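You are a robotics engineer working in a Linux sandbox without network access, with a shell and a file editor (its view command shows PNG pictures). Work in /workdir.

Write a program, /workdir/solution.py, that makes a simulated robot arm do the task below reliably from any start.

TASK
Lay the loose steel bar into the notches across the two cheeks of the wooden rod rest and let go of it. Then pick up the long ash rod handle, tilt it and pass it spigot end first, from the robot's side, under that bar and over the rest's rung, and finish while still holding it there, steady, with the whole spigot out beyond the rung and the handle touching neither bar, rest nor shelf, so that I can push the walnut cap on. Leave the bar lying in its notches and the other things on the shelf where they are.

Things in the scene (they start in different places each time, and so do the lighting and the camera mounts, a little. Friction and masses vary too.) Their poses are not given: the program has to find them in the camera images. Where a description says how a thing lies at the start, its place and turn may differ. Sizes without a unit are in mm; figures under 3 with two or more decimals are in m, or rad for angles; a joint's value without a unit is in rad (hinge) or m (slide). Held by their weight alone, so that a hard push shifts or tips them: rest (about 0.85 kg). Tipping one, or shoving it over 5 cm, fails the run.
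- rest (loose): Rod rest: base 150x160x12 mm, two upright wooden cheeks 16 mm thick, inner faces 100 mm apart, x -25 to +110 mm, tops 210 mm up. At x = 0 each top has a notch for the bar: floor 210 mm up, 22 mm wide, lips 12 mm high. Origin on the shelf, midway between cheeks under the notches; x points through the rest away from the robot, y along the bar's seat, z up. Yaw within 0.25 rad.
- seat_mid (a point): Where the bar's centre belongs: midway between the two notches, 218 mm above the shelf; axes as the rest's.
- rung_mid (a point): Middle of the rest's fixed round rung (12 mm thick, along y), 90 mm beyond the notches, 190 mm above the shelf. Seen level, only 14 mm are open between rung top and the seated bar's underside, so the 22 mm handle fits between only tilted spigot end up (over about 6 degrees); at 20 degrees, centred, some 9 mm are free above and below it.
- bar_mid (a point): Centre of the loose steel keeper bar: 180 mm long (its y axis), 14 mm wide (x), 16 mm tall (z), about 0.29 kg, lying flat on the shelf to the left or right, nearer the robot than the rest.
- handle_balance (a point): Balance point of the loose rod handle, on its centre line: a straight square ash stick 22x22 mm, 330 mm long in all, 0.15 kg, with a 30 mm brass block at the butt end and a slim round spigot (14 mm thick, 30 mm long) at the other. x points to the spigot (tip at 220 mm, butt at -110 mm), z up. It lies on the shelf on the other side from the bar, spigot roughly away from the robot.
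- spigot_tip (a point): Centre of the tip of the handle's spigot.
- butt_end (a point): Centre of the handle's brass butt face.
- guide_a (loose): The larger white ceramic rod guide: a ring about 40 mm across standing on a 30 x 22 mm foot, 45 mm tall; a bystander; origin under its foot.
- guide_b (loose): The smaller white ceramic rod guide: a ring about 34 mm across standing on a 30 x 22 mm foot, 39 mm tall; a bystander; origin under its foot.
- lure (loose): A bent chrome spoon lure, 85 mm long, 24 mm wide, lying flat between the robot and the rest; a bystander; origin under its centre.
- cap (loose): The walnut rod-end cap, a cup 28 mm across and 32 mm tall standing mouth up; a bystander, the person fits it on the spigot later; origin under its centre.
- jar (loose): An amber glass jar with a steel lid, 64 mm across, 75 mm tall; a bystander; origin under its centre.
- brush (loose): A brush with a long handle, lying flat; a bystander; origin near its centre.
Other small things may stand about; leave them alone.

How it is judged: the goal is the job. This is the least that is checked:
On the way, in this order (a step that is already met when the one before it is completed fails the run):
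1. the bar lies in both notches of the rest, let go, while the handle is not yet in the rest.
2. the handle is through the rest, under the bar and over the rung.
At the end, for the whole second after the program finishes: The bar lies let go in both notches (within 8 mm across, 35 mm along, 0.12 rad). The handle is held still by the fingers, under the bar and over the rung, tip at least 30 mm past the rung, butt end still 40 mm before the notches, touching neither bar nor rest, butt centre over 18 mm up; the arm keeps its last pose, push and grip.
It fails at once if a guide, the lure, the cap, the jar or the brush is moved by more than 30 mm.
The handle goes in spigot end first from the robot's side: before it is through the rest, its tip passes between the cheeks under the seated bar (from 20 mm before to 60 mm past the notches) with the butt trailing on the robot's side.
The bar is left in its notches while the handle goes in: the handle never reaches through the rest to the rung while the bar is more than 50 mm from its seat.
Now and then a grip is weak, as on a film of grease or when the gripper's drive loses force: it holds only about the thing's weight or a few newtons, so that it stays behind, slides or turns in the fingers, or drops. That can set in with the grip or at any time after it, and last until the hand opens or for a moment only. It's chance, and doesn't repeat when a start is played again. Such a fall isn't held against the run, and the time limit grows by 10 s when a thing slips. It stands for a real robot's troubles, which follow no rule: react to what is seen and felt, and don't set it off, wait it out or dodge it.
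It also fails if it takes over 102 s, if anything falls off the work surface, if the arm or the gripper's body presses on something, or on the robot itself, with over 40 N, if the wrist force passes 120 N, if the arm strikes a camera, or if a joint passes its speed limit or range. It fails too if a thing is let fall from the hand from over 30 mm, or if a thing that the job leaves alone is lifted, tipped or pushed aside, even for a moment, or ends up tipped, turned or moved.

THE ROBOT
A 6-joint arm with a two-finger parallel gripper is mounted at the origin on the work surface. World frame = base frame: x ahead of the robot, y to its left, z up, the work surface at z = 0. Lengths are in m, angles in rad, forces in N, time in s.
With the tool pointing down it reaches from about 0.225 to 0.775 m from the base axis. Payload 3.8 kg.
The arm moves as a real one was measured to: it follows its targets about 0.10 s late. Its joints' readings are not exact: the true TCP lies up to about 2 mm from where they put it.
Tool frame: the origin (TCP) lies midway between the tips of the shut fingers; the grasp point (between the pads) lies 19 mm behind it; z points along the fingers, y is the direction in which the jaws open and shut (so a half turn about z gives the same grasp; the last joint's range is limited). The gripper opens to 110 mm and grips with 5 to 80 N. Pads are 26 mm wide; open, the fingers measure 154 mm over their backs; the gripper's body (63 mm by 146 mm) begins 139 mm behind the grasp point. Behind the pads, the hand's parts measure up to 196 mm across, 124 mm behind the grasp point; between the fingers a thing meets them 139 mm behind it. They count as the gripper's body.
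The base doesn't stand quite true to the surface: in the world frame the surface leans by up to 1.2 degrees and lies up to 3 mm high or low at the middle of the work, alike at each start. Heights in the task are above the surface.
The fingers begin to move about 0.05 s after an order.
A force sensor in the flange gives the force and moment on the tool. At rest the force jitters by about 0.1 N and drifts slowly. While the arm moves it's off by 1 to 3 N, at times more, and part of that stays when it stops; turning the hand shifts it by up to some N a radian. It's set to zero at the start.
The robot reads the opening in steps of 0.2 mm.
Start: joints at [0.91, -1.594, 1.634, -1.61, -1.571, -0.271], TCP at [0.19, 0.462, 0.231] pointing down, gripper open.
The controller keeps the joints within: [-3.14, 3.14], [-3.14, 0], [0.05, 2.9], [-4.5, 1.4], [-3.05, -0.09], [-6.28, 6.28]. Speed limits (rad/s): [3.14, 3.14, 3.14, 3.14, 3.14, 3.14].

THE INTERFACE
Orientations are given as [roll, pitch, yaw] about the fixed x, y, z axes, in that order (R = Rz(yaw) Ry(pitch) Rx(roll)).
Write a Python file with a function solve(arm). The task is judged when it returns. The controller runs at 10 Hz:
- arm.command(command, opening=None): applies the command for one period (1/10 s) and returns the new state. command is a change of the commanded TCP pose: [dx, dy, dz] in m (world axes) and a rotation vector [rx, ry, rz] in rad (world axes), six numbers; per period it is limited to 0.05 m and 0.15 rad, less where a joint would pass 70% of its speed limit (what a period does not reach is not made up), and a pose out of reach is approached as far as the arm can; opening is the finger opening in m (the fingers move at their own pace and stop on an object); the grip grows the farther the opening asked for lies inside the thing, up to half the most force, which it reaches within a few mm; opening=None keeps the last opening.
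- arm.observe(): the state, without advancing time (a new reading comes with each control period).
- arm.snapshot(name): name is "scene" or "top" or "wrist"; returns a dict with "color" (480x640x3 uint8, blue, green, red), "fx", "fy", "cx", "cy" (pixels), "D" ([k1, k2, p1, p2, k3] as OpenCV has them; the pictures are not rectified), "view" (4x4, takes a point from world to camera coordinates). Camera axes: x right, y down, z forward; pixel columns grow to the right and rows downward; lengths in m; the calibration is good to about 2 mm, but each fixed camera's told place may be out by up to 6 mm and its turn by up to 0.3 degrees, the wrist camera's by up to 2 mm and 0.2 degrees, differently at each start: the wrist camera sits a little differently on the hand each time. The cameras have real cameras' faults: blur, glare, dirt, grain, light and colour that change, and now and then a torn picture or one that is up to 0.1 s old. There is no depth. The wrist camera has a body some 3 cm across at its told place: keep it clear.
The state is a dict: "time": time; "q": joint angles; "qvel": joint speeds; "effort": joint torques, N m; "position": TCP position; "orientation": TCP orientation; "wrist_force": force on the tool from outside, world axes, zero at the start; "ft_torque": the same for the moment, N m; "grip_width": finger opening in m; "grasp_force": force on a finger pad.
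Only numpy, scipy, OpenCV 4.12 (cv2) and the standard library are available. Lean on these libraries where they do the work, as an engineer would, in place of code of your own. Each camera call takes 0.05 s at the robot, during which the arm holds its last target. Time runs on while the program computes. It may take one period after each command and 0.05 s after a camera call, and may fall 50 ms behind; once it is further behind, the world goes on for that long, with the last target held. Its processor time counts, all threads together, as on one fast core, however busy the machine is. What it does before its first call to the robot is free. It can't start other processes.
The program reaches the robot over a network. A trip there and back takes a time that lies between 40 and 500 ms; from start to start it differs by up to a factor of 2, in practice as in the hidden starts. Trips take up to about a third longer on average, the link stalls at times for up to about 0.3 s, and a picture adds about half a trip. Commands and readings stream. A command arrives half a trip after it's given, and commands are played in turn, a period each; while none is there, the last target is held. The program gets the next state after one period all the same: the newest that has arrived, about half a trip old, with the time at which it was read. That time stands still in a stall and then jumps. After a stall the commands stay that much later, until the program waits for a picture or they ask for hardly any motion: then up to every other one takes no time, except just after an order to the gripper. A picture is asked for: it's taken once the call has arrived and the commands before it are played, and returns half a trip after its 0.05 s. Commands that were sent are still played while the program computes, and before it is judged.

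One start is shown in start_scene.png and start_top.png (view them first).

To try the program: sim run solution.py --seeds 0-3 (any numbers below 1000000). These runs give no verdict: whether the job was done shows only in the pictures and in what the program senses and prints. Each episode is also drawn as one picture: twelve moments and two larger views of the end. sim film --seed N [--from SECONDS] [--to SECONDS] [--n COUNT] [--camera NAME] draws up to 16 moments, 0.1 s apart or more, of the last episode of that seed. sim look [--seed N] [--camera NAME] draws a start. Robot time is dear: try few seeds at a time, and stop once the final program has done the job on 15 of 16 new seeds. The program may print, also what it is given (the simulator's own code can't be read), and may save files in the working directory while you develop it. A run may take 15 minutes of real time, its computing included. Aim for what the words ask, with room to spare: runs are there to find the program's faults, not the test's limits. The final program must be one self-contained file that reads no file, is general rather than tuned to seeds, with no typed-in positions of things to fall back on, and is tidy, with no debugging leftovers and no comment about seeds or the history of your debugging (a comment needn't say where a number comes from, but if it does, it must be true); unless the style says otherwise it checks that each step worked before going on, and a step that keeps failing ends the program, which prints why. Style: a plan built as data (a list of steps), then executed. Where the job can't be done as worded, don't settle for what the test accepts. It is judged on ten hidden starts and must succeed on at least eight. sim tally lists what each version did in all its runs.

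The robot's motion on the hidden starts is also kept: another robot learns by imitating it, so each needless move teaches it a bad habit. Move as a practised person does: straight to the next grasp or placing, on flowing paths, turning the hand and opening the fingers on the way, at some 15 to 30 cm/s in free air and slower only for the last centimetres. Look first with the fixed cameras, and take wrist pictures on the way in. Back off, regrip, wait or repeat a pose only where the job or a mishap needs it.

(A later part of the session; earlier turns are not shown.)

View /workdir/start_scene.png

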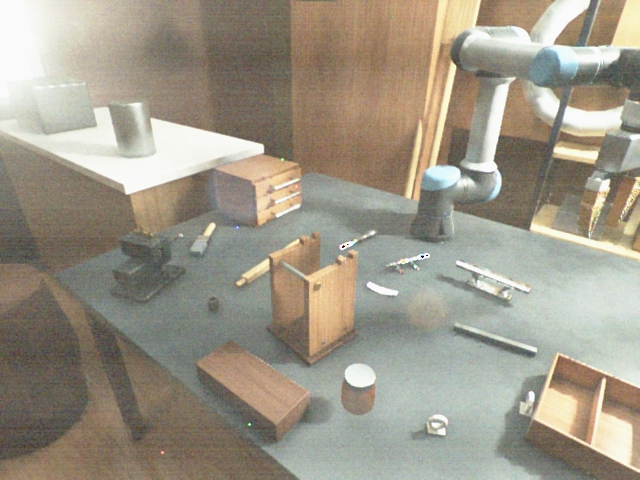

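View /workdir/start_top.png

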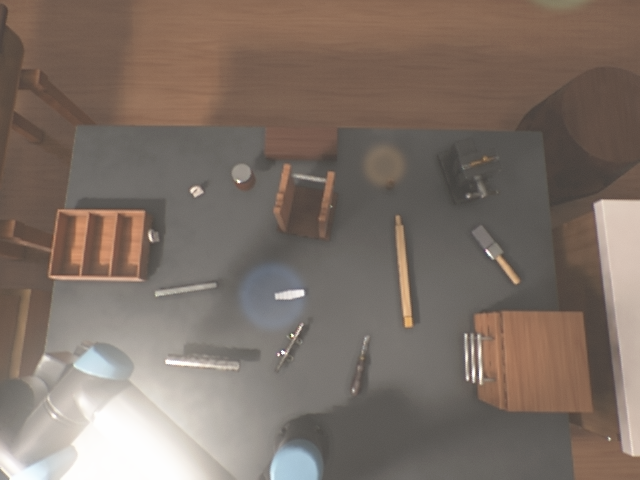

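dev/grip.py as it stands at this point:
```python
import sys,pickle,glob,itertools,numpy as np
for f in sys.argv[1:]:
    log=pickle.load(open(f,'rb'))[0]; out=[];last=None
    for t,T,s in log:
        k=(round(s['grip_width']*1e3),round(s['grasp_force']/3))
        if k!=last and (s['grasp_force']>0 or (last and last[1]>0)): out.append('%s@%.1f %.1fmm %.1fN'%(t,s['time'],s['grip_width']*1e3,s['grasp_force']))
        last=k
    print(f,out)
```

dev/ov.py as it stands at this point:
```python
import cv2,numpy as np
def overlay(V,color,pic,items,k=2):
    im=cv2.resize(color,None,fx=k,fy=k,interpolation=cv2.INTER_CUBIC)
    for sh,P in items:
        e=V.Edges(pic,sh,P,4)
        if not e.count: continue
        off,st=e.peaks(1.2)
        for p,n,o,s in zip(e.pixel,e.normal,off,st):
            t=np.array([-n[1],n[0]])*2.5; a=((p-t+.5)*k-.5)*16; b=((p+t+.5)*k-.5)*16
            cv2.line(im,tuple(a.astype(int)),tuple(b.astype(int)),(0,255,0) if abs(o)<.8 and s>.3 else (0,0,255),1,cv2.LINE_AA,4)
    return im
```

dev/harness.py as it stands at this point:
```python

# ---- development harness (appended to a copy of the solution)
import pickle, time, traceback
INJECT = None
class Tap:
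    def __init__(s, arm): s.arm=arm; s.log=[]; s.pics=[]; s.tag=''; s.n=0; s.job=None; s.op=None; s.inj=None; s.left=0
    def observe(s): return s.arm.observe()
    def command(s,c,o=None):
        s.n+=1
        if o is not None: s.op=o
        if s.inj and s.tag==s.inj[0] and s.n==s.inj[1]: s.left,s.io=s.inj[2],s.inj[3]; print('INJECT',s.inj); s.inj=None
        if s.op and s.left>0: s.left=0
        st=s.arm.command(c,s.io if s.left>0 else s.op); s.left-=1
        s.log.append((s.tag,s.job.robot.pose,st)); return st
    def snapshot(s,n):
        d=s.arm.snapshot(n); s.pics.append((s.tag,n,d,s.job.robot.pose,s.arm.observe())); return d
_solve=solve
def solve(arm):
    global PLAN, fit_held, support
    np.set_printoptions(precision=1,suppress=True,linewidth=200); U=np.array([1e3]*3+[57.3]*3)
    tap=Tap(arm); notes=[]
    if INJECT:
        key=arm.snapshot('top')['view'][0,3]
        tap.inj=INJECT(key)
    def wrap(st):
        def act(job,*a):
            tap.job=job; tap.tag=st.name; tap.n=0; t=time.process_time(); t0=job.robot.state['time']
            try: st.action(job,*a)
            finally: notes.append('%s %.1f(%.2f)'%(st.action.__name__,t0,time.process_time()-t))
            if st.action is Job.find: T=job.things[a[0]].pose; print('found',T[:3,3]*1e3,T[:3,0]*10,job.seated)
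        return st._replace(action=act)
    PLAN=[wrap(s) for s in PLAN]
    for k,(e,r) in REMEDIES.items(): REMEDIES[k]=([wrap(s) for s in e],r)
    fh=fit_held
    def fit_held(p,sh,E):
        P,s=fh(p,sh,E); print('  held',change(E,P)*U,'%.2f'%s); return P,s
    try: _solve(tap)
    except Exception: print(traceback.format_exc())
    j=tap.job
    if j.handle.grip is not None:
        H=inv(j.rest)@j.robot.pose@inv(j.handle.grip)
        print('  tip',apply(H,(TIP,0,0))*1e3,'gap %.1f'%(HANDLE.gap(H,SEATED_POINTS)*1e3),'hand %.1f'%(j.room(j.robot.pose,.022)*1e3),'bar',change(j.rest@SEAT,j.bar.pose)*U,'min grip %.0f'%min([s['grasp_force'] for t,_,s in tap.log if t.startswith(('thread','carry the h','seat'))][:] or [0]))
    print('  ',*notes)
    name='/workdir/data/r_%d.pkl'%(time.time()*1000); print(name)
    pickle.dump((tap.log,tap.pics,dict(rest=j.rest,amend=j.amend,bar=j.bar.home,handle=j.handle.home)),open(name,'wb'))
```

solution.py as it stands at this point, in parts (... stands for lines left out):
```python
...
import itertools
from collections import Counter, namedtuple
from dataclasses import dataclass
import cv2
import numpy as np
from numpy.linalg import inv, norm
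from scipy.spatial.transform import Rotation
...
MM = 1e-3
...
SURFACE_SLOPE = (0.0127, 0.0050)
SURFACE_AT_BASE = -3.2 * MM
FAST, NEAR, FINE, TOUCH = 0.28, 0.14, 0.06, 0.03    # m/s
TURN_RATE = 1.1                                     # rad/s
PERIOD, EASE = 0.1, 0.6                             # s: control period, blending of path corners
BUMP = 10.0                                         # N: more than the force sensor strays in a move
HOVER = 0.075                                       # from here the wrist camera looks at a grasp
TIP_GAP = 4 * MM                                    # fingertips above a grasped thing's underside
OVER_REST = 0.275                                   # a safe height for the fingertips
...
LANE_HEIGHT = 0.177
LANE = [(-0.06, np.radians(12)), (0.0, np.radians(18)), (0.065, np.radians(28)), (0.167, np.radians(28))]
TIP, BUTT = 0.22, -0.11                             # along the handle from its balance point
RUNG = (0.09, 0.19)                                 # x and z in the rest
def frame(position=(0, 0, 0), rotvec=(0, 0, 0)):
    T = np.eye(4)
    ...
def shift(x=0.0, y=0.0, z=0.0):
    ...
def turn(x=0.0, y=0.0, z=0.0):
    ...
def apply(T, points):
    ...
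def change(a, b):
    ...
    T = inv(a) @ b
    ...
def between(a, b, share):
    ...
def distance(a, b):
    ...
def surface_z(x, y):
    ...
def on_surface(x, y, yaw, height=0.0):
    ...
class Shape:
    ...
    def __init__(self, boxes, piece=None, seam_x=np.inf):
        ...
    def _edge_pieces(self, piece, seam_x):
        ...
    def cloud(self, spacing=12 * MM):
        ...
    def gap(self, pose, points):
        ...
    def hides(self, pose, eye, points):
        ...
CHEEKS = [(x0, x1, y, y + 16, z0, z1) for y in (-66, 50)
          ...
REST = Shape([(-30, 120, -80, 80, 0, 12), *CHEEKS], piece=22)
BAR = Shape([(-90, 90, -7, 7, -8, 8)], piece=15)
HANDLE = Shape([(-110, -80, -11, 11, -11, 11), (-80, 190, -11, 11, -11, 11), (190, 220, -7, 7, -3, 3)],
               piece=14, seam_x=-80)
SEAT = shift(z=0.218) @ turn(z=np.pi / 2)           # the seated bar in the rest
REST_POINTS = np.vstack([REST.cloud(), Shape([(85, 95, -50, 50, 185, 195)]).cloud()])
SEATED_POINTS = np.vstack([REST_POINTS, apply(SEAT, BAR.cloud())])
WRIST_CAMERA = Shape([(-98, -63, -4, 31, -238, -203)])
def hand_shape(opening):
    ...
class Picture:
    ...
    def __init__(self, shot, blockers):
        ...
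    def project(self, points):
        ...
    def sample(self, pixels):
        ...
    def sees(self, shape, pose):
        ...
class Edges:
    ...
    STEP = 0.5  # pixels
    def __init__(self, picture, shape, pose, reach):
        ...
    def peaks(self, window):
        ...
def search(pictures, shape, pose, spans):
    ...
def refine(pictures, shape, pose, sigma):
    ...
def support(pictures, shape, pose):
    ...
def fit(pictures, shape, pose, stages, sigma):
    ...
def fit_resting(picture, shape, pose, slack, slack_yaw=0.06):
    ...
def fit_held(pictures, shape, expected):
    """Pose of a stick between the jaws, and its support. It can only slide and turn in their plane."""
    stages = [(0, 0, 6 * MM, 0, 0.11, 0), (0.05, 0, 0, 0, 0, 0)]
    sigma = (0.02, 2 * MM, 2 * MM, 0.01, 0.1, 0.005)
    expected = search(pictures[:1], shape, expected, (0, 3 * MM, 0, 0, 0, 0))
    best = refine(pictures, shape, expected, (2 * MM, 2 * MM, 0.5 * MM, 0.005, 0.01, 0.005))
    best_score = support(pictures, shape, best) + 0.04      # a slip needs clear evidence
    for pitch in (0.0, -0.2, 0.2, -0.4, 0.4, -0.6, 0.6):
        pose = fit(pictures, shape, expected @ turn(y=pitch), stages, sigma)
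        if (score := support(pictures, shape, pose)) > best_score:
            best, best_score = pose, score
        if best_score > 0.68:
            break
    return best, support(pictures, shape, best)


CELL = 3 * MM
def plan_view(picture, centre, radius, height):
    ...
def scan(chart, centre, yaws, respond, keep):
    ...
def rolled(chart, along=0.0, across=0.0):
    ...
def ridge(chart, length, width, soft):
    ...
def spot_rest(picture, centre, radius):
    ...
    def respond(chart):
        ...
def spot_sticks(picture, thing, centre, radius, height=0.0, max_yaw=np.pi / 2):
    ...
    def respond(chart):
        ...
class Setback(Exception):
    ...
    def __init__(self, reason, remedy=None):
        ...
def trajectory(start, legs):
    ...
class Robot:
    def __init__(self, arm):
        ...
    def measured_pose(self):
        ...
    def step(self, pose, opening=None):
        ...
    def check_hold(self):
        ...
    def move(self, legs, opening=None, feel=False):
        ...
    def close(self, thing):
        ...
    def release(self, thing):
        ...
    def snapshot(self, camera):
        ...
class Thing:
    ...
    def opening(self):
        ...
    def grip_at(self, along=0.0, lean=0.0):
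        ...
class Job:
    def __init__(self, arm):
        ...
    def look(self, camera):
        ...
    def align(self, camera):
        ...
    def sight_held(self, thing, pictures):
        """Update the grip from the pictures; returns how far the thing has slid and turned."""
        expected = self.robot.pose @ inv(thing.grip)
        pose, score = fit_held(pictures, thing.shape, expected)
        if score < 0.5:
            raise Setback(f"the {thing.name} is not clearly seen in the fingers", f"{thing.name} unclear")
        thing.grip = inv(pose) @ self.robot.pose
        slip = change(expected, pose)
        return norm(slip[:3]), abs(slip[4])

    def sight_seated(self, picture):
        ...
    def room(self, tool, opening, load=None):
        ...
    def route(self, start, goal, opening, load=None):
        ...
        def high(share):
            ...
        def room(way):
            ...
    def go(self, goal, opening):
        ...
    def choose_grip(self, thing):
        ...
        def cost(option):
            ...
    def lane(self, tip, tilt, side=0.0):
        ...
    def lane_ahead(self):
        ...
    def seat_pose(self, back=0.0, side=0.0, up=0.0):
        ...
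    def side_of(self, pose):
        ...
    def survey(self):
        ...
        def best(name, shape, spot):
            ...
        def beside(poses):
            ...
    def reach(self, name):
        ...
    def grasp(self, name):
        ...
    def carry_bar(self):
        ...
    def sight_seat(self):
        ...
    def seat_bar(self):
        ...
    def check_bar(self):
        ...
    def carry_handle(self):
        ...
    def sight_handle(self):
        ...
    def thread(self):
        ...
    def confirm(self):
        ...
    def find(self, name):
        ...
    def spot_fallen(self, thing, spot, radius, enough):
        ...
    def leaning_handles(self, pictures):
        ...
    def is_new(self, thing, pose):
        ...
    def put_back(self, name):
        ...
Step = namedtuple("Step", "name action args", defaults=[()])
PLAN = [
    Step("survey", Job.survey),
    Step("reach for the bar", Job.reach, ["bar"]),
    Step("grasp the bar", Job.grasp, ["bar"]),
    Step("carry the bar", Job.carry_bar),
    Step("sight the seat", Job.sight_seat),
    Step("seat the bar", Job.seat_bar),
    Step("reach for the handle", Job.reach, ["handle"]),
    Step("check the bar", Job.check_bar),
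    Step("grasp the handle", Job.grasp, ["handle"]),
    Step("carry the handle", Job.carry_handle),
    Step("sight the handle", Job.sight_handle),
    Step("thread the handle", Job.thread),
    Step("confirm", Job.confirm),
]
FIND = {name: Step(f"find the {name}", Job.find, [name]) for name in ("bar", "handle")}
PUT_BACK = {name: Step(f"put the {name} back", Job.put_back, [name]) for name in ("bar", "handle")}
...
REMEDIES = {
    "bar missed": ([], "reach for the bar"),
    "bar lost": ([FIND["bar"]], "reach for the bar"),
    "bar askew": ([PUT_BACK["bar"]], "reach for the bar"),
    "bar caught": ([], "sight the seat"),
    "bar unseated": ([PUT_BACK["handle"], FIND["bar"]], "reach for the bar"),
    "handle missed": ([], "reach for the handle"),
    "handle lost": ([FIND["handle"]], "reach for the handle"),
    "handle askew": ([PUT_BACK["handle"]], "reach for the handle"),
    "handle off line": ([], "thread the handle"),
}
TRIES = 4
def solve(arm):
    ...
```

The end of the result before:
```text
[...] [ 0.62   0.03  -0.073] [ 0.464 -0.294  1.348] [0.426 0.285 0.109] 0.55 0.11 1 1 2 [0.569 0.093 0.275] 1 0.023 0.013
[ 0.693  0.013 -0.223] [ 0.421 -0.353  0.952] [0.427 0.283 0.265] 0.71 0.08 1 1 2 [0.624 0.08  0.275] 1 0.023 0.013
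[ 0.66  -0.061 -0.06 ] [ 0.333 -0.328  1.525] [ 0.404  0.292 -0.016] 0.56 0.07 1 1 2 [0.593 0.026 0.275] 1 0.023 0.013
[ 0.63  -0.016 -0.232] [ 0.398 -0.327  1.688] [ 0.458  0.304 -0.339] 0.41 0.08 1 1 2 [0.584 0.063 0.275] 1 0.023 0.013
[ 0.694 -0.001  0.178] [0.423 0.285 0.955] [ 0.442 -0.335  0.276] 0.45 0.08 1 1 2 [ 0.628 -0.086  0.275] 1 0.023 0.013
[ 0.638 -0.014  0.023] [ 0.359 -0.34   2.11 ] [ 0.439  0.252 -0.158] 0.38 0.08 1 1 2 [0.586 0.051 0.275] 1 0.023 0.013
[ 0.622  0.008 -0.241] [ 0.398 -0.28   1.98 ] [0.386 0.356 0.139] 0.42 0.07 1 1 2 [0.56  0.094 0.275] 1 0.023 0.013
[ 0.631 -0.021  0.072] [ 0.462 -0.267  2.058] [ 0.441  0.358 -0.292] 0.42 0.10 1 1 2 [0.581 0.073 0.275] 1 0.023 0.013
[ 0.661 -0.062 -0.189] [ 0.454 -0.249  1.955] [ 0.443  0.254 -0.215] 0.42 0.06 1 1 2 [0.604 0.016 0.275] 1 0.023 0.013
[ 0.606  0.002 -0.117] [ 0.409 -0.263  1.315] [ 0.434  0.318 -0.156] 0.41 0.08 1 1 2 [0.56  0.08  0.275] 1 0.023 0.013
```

```bash
cd /workdir; mkdir -p data/old; mv data/r_* data/old/; cat solution.py dev/harness.py > dev/run.py; sim run dev/run.py --seeds 30-35 | grep -v drawn; python3 dev/grip.py data/r_*
```

```text
seed 30: ran (26.92 s, 1.52 s of it while the program computed)
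  peaks (forces smoothed over 0.04 s; joint_speed as a share of its limit): {'wrist_N': 3.63, 'joint_speed': 0.39}
  printed:
      held [-0.3 -0.8 -0.2 -0.   0.1 -0. ] 0.61
      held [ 0.7  0.2 -0.1 -0.1  0.1 -0.1] 0.64
      held [-0.1 -0.8 -0.1 -0.   0.2  0. ] 0.57
    Done: the bar is in its notches and the handle is held under it and over the rung.
      tip [147.8  -0.8 254.5] gap 12.3 hand 23.0 bar [-2.3  1.3 -0.1  0.   0.   0.1] min grip 40
       survey 0.0(3.19) reach 0.7(0.06) grasp 4.9(0.34) carry_bar 7.4(0.05) sight_seat 10.0(0.52) seat_bar 10.8(0.02) reach 13.0(0.08) check_bar 15.6(0.08) grasp 16.0(0.18) carry_handle 18.4(0.05) sight_handle 21.0(0.11) thread 21.8(0.03) confirm 24.6(0.41)
    /workdir/data/r_1799216687644.pkl
seed 31: ran (24.06 s, 1.42 s of it while the program computed)
  peaks (forces smoothed over 0.04 s; joint_speed as a share of its limit): {'wrist_N': 5.03, 'joint_speed': 0.31}
  printed:
      held [-0.4 -2.7 -0.1  0.  -0.1 -0. ] 0.69
      held [ 0.4 -3.1 -0.3 -0.1  0.3 -0.1] 0.61
      held [-3.9  0.5 -2.3 -0.1 -0.1 -0. ] 0.66
    Done: the bar is in its notches and the handle is held under it and over the rung.
      tip [145.    0.4 251.7] gap 10.8 hand 21.4 bar [-5.1  1.1 -0.   0.   0.  -0.1] min grip 40
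       survey 0.0(2.34) reach 0.7(0.03) grasp 3.3(0.06) carry_bar 5.4(0.06) sight_seat 8.2(0.89) seat_bar 9.2(0.02) reach 11.2(0.06) check_bar 13.6(0.08) grasp 14.0(0.06) carry_handle 16.1(0.04) sight_handle 18.1(0.32) thread 18.8(0.03) confirm 21.8(0.43)
    /workdir/data/r_1799216689097.pkl
seed 32: ran (27.8 s, 1.27 s of it while the program computed)
  peaks (forces smoothed over 0.04 s; joint_speed as a share of its limit): {'wrist_N': 4.49, 'joint_speed': 0.39}
  printed:
      held [-0.6 -0.6  0.1  0.   0.  -0.1] 0.69
      held [ 2.7  0.2  0.4 -0.3 -0.4 -0.1] 0.67
      held [ 0.3 -0.8 -0.3 -0.   0.7 -0.1] 0.65
    Done: the bar is in its notches and the handle is held under it and over the rung.
      tip [149.1  -1.  253. ] gap 11.1 hand 24.3 bar [-1.8  0.1 -0.1  0.  -0.   0. ] min grip 40
       survey 0.0(2.06) reach 0.8(0.05) grasp 5.2(0.12) carry_bar 7.6(0.07) sight_seat 10.4(0.39) seat_bar 11.6(0.03) reach 13.6(0.07) check_bar 16.3(0.07) grasp 16.7(0.07) carry_handle 19.1(0.05) sight_handle 21.5(0.33) thread 22.4(0.03) confirm 25.4(0.12)
    /workdir/data/r_1799216687771.pkl
seed 33: ran (25.62 s, 1.56 s of it while the program computed)
  peaks (forces smoothed over 0.04 s; joint_speed as a share of its limit): {'wrist_N': 3.45, 'joint_speed': 0.29}
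  printed:
      held [ 0.2 -0.6  0.   0.  -0.  -0. ] 0.66
      held [-0.2 -1.4 -0.2 -0.1  0.4 -0.1] 0.62
      held [-0.1  0.7 -0.1 -0.  -0.  -0.1] 0.64
    Done: the bar is in its notches and the handle is held under it and over the rung.
      tip [147.3   0.4 255.4] gap 13.0 hand 21.8 bar [-4.4 -1.9 -0.   0.   0.   0. ] min grip 40
       survey 0.0(3.13) reach 0.8(0.03) grasp 3.0(0.07) carry_bar 5.4(0.06) sight_seat 8.3(0.38) seat_bar 9.3(0.02) reach 11.2(0.07) check_bar 13.8(0.07) grasp 14.4(0.08) carry_handle 16.7(0.05) sight_handle 19.0(0.33) thread 19.9(0.03) confirm 22.9(0.50)
    /workdir/data/r_1799216684494.pkl
seed 34: ran (25.42 s, 0.87 s of it while the program computed)
  peaks (forces smoothed over 0.04 s; joint_speed as a share of its limit): {'wrist_N': 4.07, 'joint_speed': 0.43}
  printed:
      held [-0.9 -0.5 -0.  -0.   0.  -0.1] 0.60
      held [ 0.3  1.4  0.  -0.1 -0.1 -0. ] 0.61
      held [ 2.1 -1.5 -0.8 -0.1  0.  -0. ] 0.69
    Done: the bar is in its notches and the handle is held under it and over the rung.
      tip [149.7  -1.6 255.7] gap 12.2 hand 21.9 bar [-0.3  1.4 -0.  -0.  -0.   0.4] min grip 40
       survey 0.0(0.62) reach 0.5(0.06) grasp 4.3(0.05) carry_bar 6.8(0.07) sight_seat 9.7(0.34) seat_bar 10.4(0.02) reach 12.6(0.06) check_bar 15.1(0.06) grasp 15.5(0.06) carry_handle 17.6(0.04) sight_handle 19.8(0.33) thread 20.4(0.04) confirm 23.4(0.15)
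    /workdir/data/r_1799216721414.pkl
seed 35: ran (26.03 s, 0.72 s of it while the program computed)
  peaks (forces smoothed over 0.04 s; joint_speed as a share of its limit): {'wrist_N': 3.54, 'joint_speed': 0.41}
  printed:
      held [-0.6 -0.8  0.   0.   0.  -0.1] 0.68
      held [ 0.2  0.7  0.3 -0.  -0.4 -0. ] 0.65
      held [-0.2 -1.5 -0.2 -0.   0.5  0.1] 0.62
    Done: the bar is in its notches and the handle is held under it and over the rung.
      tip [148.3  -1.2 253.3] gap 11.5 hand 22.1 bar [-2.3  1.8  0.  -0.  -0.   0.2] min grip 40
       survey 0.0(0.43) reach 0.7(0.06) grasp 4.4(0.06) carry_bar 6.7(0.05) sight_seat 9.3(0.16) seat_bar 10.2(0.02) reach 12.1(0.06) check_bar 14.5(0.07) grasp 15.2(0.06) carry_handle 17.5(0.05) sight_handle 19.8(0.11) thread 20.6(0.04) confirm 23.5(0.44)
    /workdir/data/r_1799216723974.pkl
6 run
data/r_1799216684494.pkl ['grasp the bar@5.4 11.6mm 40.0N', 'reach for the handle@11.5 28.0mm 0.0N', 'grasp the handle@16.7 19.7mm 40.0N']
data/r_1799216687644.pkl ['grasp the bar@7.4 11.6mm 40.0N', 'reach for the handle@13.1 14.7mm 0.0N', 'grasp the handle@18.4 19.7mm 40.0N']
data/r_1799216687771.pkl ['grasp the bar@7.6 12.1mm 17.2N', 'carry the bar@7.7 11.6mm 40.0N', 'reach for the handle@13.8 25.8mm 0.0N', 'grasp the handle@19.1 19.7mm 40.0N']
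data/r_1799216689097.pkl ['grasp the bar@5.4 11.6mm 40.0N', 'reach for the handle@11.3 25.8mm 0.0N', 'grasp the handle@16.1 19.7mm 40.0N']
data/r_1799216721414.pkl ['grasp the bar@6.8 11.6mm 40.0N', 'carry the bar@8.0 10.0mm 40.0N', 'reach for the handle@12.7 17.0mm 0.0N', 'grasp the handle@17.6 19.0mm 40.0N']
data/r_1799216723974.pkl ['grasp the bar@6.7 11.6mm 40.0N', 'reach for the handle@12.3 12.1mm 11.4N', 'reach for the handle@12.4 38.2mm 0.0N', 'grasp the handle@17.5 19.7mm 40.0N']
```

```bash
cd /workdir; cat > dev/t5.py <<'E'
import sys,pickle,glob,time; sys.path[:0]=['.','dev']
import solution as V; from solution import *; from ov import overlay
np.set_printoptions(precision=1,suppress=True,linewidth=200)
rows=[]
for f in sorted(glob.glob('data/r_*')):
    log,pics,info=pickle.load(open(f,'rb')); rest=info['rest']
    print(f,*[((inv(T)@inv(d['view']))[:3,3]-[-.0806,.0136,-.2203])*1e3 for t,n,d,T,s in pics if n=='wrist'])
    P={(t,n):(d,T,s) for t,n,d,T,s in pics}; row=[]; sc=[]
    for t,sh,h in(('sight the seat',BAR,-.004),('sight the handle',HANDLE,-.007),('confirm',HANDLE,-.007)):
        ps=[]
        for n in('wrist','scene'):
            d,T,s=P[t,n]; p=Picture(d,[(hand_shape(s['grip_width']),T),(REST,rest)]+([(BAR,rest@SEAT)] if sh is HANDLE else [])); p.view=p.view@info['amend'].get(n,np.eye(4)); ps.append(p)
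        B,s=fit_held(ps,sh,T@inv(shift(z=h)@turn(y=np.pi))); sc.append('%.2f %.2f |'%tuple(support([p],sh,B) for p in ps))
        row.append(overlay(V,P[t,'wrist'][0]['color'],ps[0],[(sh,B)],2)[:820,590:760])
        u,v=(ps[1].project(apply(B,(0.03,0,0)))*4).astype(int); row.append(overlay(V,P[t,'scene'][0]['color'],ps[1],[(sh,B)],4)[v-410:v+410,u-230:u+230])
    print('    ',*sc); rows.append(np.hstack(row))
cv2.imwrite('m1.png',np.vstack([rows[1],rows[4]]))
E
python3 dev/t5.py
```

View /workdir/m1.png

```text
data/r_1799216684494.pkl [-0.4  0.6 -0.4] [-0.4  0.4  0.4] [-0.  0.  0.] [ 0.1 -0.7  0. ] [0.6 0.  0.2]
     0.62 0.70 | 0.73 0.52 | 0.75 0.54 |
data/r_1799216687644.pkl [-1.2 -0.3 -0.1] [0.4 0.4 0.4] [0. 0. 0.] [0.1 0.8 0.1] [0.6 0.  0.2]
     0.71 0.52 | 0.74 0.55 | 0.63 0.49 |
data/r_1799216687771.pkl [-1.2  0.1 -0.1] [0.4 0.4 0.5] [-0.  0.  0.] [0.1 0.8 0.1] [0.6 0.  0.2]
     0.68 0.70 | 0.77 0.58 | 0.71 0.60 |
data/r_1799216689097.pkl [-0.4  1.  -0.4] [-0.4  0.4  0.5] [0. 0. 0.] [ 0.2 -0.7  0.1] [0.6 0.  0.2]
     0.67 0.72 | 0.56 0.65 | 0.72 0.60 |
data/r_1799216721414.pkl [-1.   0.2 -0.2] [0.4 0.4 0.5] [0. 0. 0.] [0.2 1.5 0. ] [0.6 0.  0.2]
     0.63 0.57 | 0.73 0.49 | 0.80 0.57 |
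data/r_1799216723974.pkl [-1.   0.7 -0.2] [0.4 0.4 0.4] [0. 0. 0.] [0.2 1.4 0.1] [0.6 0.  0.2]
     0.62 0.74 | 0.76 0.54 | 0.65 0.59 |
```

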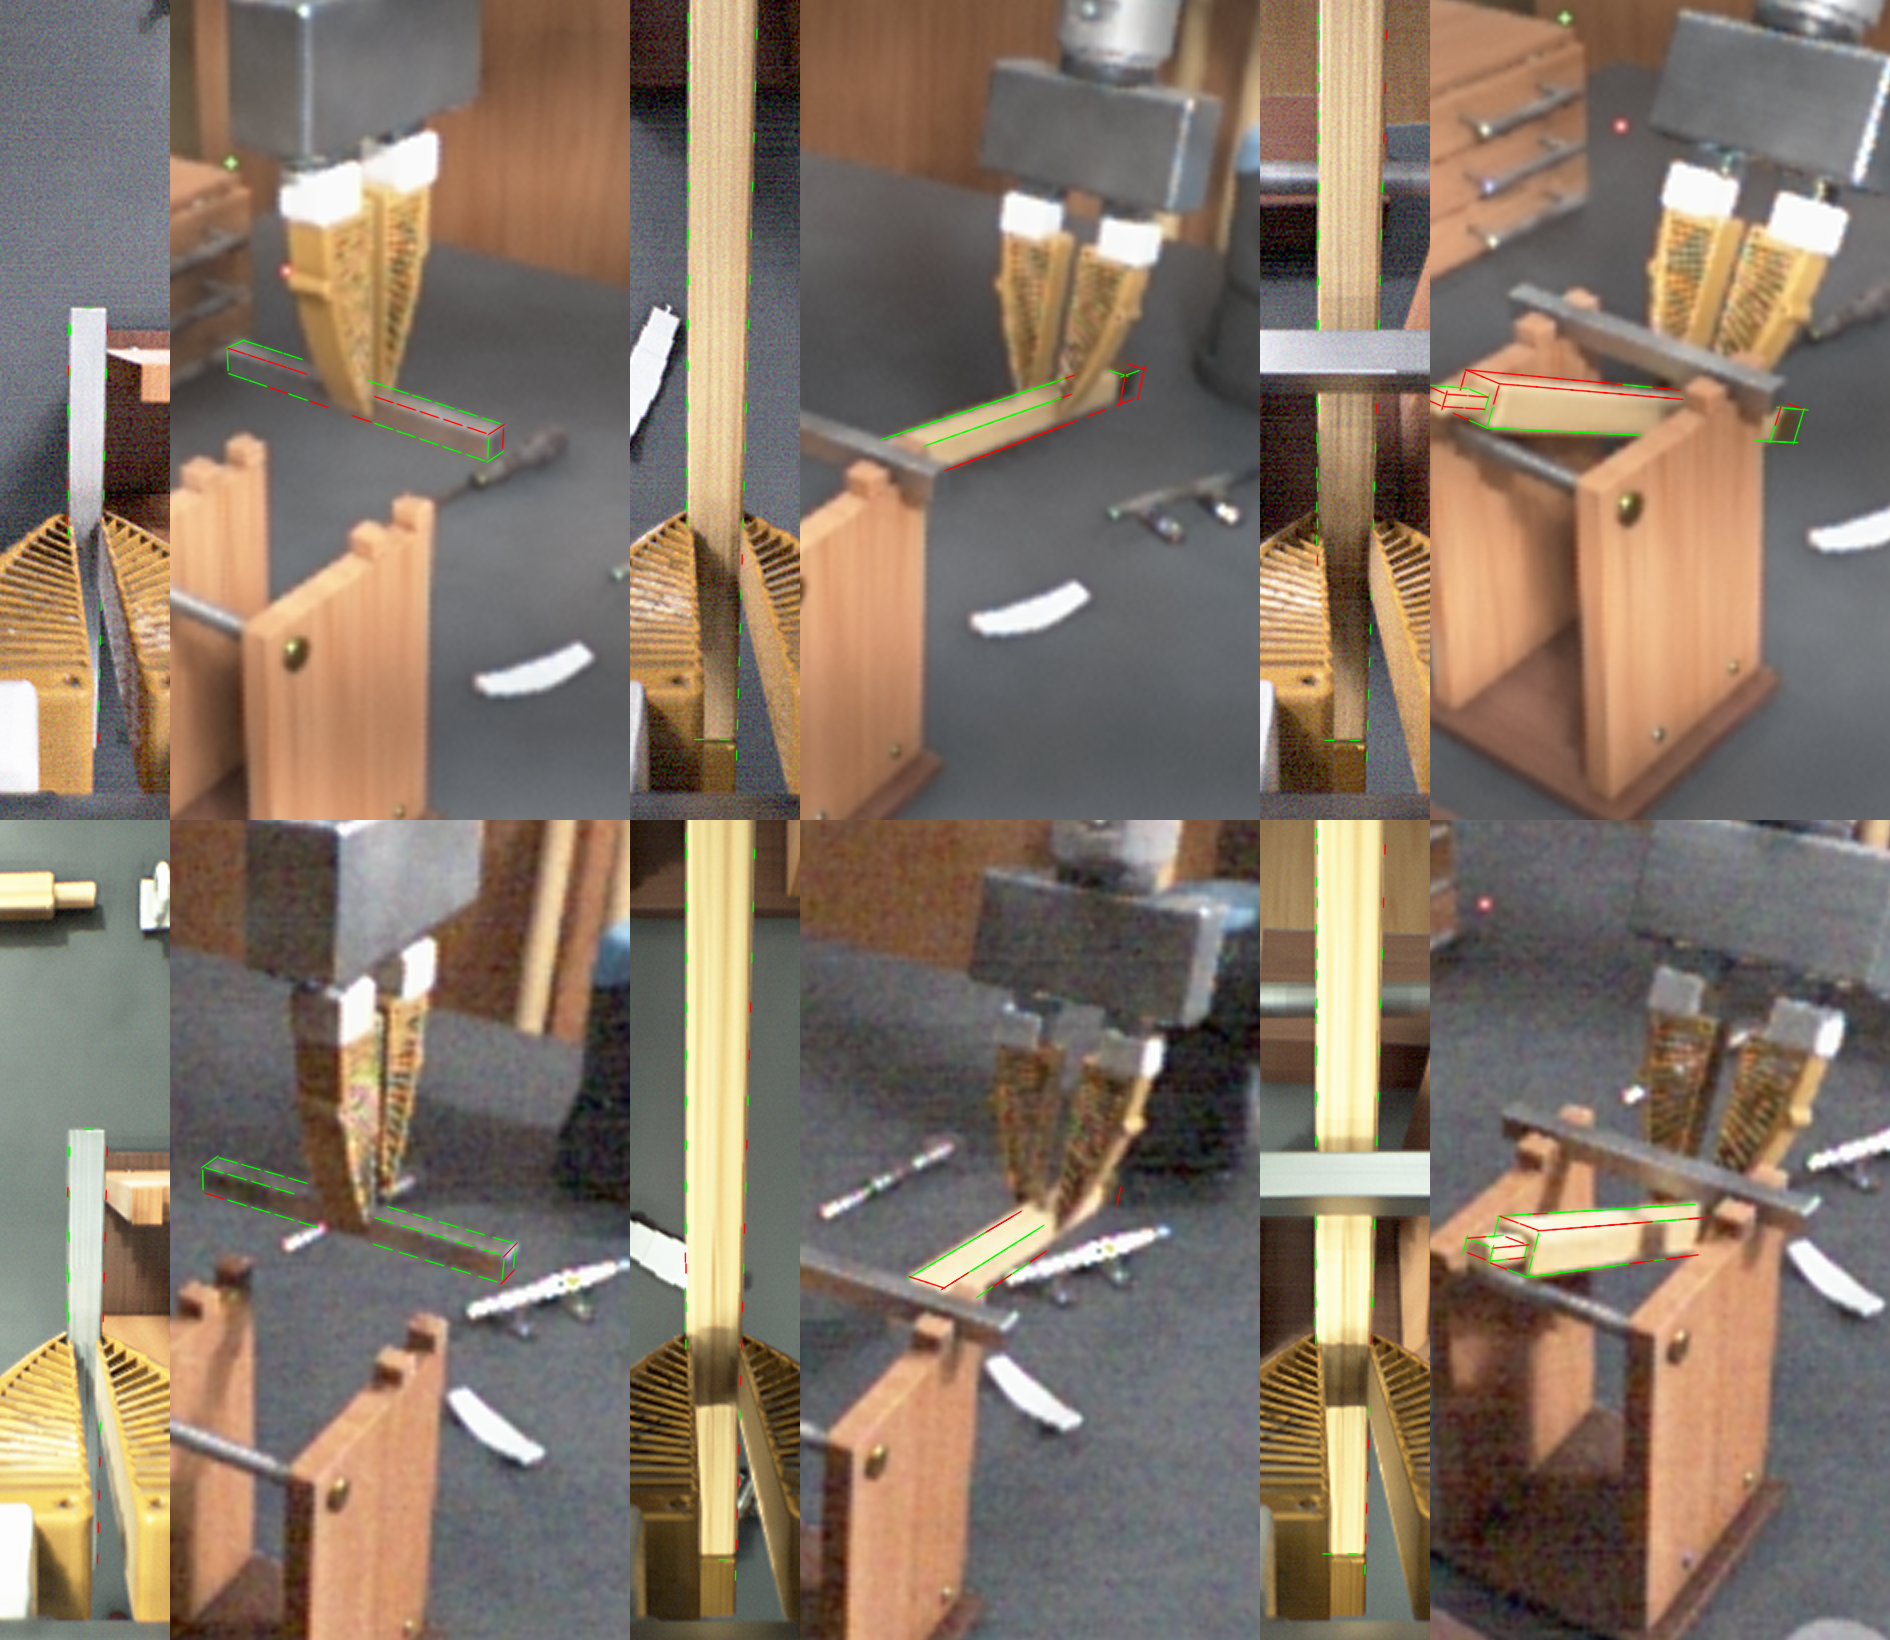

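```bash
cd /workdir; sed -i 's/if best_score > 0.68:/if best_score > 0.62:/; s/        if score < 0.5:/        if score < 0.45:/' solution.py
python3 - <<'E'
s=open('dev/harness.py').read()
s=s.replace("""        key=arm.snapshot('top')['view'][0,3]
        tap.inj=INJECT(key)""","        tap.inj=INJECT")
s=s.replace("if s.op and s.left>0: s.left=0","if o and s.left>0: s.left=0")
open('dev/harness.py','w').write(s)
E
cat > dev/inj.sh <<'E'
#!/bin/bash
# seed, injection tuple
(cat solution.py dev/harness.py; echo "INJECT=$2") > dev/inj_$1.py
sim run dev/inj_$1.py --seeds $1 | grep -v "^1 run" | cut -c1-420
E
chmod +x dev/inj.sh
dev/inj.sh 40 "('carry the bar',2,6,.018)"; dev/inj.sh 41 "('carry the bar',12,3,.02)";  dev/inj.sh 42 "('seat the bar',1,3,.02)"; dev/inj.sh 43 "('carry the handle',13,3,.028)"; dev/inj.sh 44 "('thread the handle',8,3,.028)"; dev/inj.sh 45 "('thread the handle',25,3,.028)"
```

```text
seed 40: ran (31.97 s, 0.82 s of it while the program computed)
  peaks (forces smoothed over 0.04 s; joint_speed as a share of its limit): {'wrist_N': 3.26, 'joint_speed': 0.44}
  printed:
    INJECT ('carry the bar', 2, 6, 0.018)
    carry the bar: the bar slipped out of the fingers
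    found [406.7 328.1  11.5] [-5.6  8.3 -0. ] False
      held [-0.9  1.5  0.   0.  -0.1 -0. ] 0.63
      held [-0.1 -1.6 -0.  -0.1  0.1 -0. ] 0.62
      held [ 0.   2.5  0.  -0.  -0.4 -0. ] 0.69
    Done: the bar is in its notches and the handle is held under it and over the rung.
      tip [146.8   2.3 256.7] gap 13.9 hand 21.6 bar [-1.3 -1.7 -0.  -0.  -0.   0.4] min grip 40
       survey 0.0(0.48) reach 0.8(0.03) grasp 2.8(0.06) carry_bar 5.1(0.04) find 6.5(0.48) reach 8.0(0.02) grasp 9.5(0.06) carry_bar 11.9(0.07) sight_seat 14.7(0.13) seat_bar 15.6(0.02) reach 17.5(0.06) check_bar 20.1(0.06) grasp 20.6(0.07) carry_handle 22.9(0.05) sight_handle 25.5(0.09) thread 26.5(0.03) confirm 29.4(0.14)
    /workdir/data/r_1799216821188.pkl
seed 40 drawn, picture: /workdir/pics/film_45_40.png
seed 41: ran (36.28 s, 1.0 s of it while the program computed)
  peaks (forces smoothed over 0.04 s; joint_speed as a share of its limit): {'wrist_N': 4.32, 'joint_speed': 0.27}
  printed:
    grasp the bar: the wrist camera does not find the bar
    found [388.  371.4  11.6] [1.6 9.9 0.1] False
    INJECT ('carry the bar', 12, 3, 0.02)
    carry the bar: the bar slipped out of the fingers
    found [466.1 237.5  11.9] [1.3 9.9 0.1] False
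      held [-0.1 -0.9  0.   0.  -0.  -0. ] 0.65
      held [ 4.  -1.7  1.6 -0.3  0.8 -0.1] 0.74
      held [-3.1  0.5 -2.5 -0.1 -1.1  0. ] 0.70
    Done: the bar is in its notches and the handle is held under it and over the rung.
      tip [143.8   0.6 255.5] gap 13.2 hand 24.5 bar [-2.7 -0.6 -0.1  0.  -0.   0.1] min grip 40
       survey 0.0(0.48) reach 0.8(0.03) grasp 2.5(0.04) find 3.1(0.62) reach 4.6(0.03) grasp 6.3(0.06) carry_bar 8.7(0.05) find 10.7(0.54) reach 12.4(0.04) grasp 14.0(0.07) carry_bar 16.4(0.05) sight_seat 18.8(0.14) seat_bar 19.8(0.03) reach 21.8(0.07) check_bar 24.4(0.08) grasp 25.0(0.07) carry_handle 27.3(0.06) sight_handle 30.0(0.09) thread 31.1(0.04) confirm 33.9(0.12)
    /workdir/data/r_1799216875983.pkl
seed 41 drawn, picture: /workdir/pics/film_46_41.png
seed 42: ran (13.19 s, 1.16 s of it while the program computed)
  peaks (forces smoothed over 0.04 s; joint_speed as a share of its limit): {'wrist_N': 3.52, 'joint_speed': 0.31}
  printed:
      held [ 0.5  0.6  0.  -0.   0.  -0.1] 0.64
    INJECT ('seat the bar', 1, 3, 0.02)
    seat the bar: the bar slipped out of the fingers
    found [562.5   5.3  12. ] [ 1.5 -9.9 -0. ] False
    reach for the bar: the bar lies where the hand cannot get at it
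    reach for the bar: the bar lies where the hand cannot get at it
    reach for the bar: the bar lies where the hand cannot get at it
    reach for the bar: the bar lies where the hand cannot get at it
    Stopped: 'reach for the bar' failed 4 times.
       survey 0.0(0.50) reach 0.6(0.04) grasp 2.8(0.06) carry_bar 5.1(0.06) sight_seat 7.7(0.16) seat_bar 8.8(0.01) find 9.7(0.48) reach 11.1(0.17) reach 11.1(0.16) reach 11.1(0.19) reach 11.1(0.22)
    /workdir/data/r_1799216899105.pkl
seed 42 drawn, picture: /workdir/pics/film_47_42.png
seed 43: ran (31.24 s, 1.35 s of it while the program computed)
  peaks (forces smoothed over 0.04 s; joint_speed as a share of its limit): {'wrist_N': 3.44, 'joint_speed': 0.35}
  printed:
      held [-0.4 -0.5 -0.   0.  -0.  -0. ] 0.65
    INJECT ('carry the handle', 13, 3, 0.028)
    carry the handle: the handle slipped out of the fingers
    found [ 381.8 -160.2   11.9] [9.8 1.8 0.1] True
      held [ 0.1 -1.4 -0.2 -0.   0.2 -0. ] 0.65
      held [-1.1  0.5 -0.  -0.   0.2  0. ] 0.65
    Done: the bar is in its notches and the handle is held under it and over the rung.
      tip [146.8   0.5 254.2] gap 12.5 hand 21.9 bar [-4.4 -1.6 -0.1 -0.  -0.   0.1] min grip 0
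       survey 0.0(0.46) reach 0.5(0.03) grasp 2.6(0.05) carry_bar 4.8(0.05) sight_seat 7.2(0.15) seat_bar 7.9(0.03) reach 9.9(0.09) check_bar 12.6(0.07) grasp 12.9(0.07) carry_handle 15.0(0.06) find 17.1(1.04) reach 18.4(0.03) check_bar 20.6(0.03) grasp 21.0(0.07) carry_handle 23.2(0.05) sight_handle 25.7(0.11) thread 26.4(0.04) confirm 29.2(0.11)
    /workdir/data/r_1799216944452.pkl
seed 43 drawn, picture: /workdir/pics/film_48_43.png
seed 44: ran (33.13 s, 1.02 s of it while the program computed)
  peaks (forces smoothed over 0.04 s; joint_speed as a share of its limit): {'wrist_N': 3.77, 'joint_speed': 0.3}
  printed:
      held [ 0.2  0.2 -0.2 -0.  -0.  -0.1] 0.70
      held [ 0.4 -0.5 -0.1 -0.1  0.2 -0. ] 0.62
    INJECT ('thread the handle', 8, 3, 0.028)
    thread the handle: the handle slipped out of the fingers
    found [451.6 -54.   13.3] [9.9 1.4 0.1] True
      held [-1.2  0.1  0.  -0.1  0.1  0. ] 0.53
      held [-0.1 -0.   3.2 -0.1 -3.4  0.1] 0.71
    confirm: the handle is moving in the fingers
      held [ 0.3 -0.  -0.  -0.  -0.   0. ] 0.71
    Done: the bar is in its notches and the handle is held under it and over the rung.
      tip [139.6   0.2 269.7] gap 7.2 hand 21.6 bar [-1.1 -0.3 -0.1 -0.   0.   0.1] min grip 0
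       survey 0.0(0.64) reach 0.5(0.04) grasp 2.8(0.06) carry_bar 4.9(0.08) sight_seat 7.5(0.19) seat_bar 8.2(0.03) reach 10.1(0.08) check_bar 12.9(0.06) grasp 13.3(0.07) carry_handle 15.5(0.05) sight_handle 17.8(0.10) thread 18.4(0.02) find 20.0(0.95) reach 21.2(0.03) check_bar 22.7(0.04) grasp 23.2(0.07) carry_handle 25.3(0.04) sight_handle 26.9(0.33) thread 27.4(0.05) confirm 30.5(0.12) confirm 31.1(0.11)
    /workdir/data/r_1799217000589.pkl
seed 44 drawn, picture: /workdir/pics/film_49_44.png
seed 45: ran (55.41 s, 1.16 s of it while the program computed)
  peaks (forces smoothed over 0.04 s; joint_speed as a share of its limit): {'wrist_N': 3.87, 'joint_speed': 0.34}
  printed:
      held [ 0.3 -1.2  0.  -0.  -0.  -0.1] 0.59
      held [ 0.1 -1.4 -0.  -0.1  0.1 -0. ] 0.78
    INJECT ('thread the handle', 25, 3, 0.028)
    confirm: the handle slipped out of the fingers
    found [525.6 -55.5  14.2] [9.7 2.4 0.1] True
      held [47.1 -1.5  5.6 -0.2 -6.  -0. ] 0.64
    sight the handle: the handle has shifted in the fingers
      held [-25.6  -0.8   1.   -0.2  -0.6  -0. ] 0.73
    sight the handle: the handle has shifted in the fingers
      held [ 0.5 -1.4 -0.  -0.1 -0.1 -0. ] 0.61
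      held [-0.9  0.7 -0.  -0.   0.3  0. ] 0.61
    Done: the bar is in its notches and the handle is held under it and over the rung.
      tip [147.2   0.8 254. ] gap 12.3 hand 22.1 bar [ 1.3  5.7  0.  -0.   0.   0.2] min grip 0
       survey 0.0(0.42) reach 0.7(0.03) grasp 2.7(0.06) carry_bar 4.9(0.06) sight_seat 7.9(0.17) seat_bar 8.7(0.03) reach 10.6(0.10) check_bar 13.1(0.05) grasp 13.6(0.09) carry_handle 15.7(0.04) sight_handle 17.7(0.09) thread 18.5(0.04) confirm 21.3(0.01) find 21.7(1.00) reach 22.8(0.04) check_bar 24.8(0.02) grasp 25.1(0.06) carry_handle 27.2(0.05) sight_handle 29.2(0.11) put_back 29.9(0.07) reach 34.0(0.02) check_ba
    /workdir/data/r_1799217079769.pkl
seed 45 drawn, picture: /workdir/pics/film_50_45.png
```

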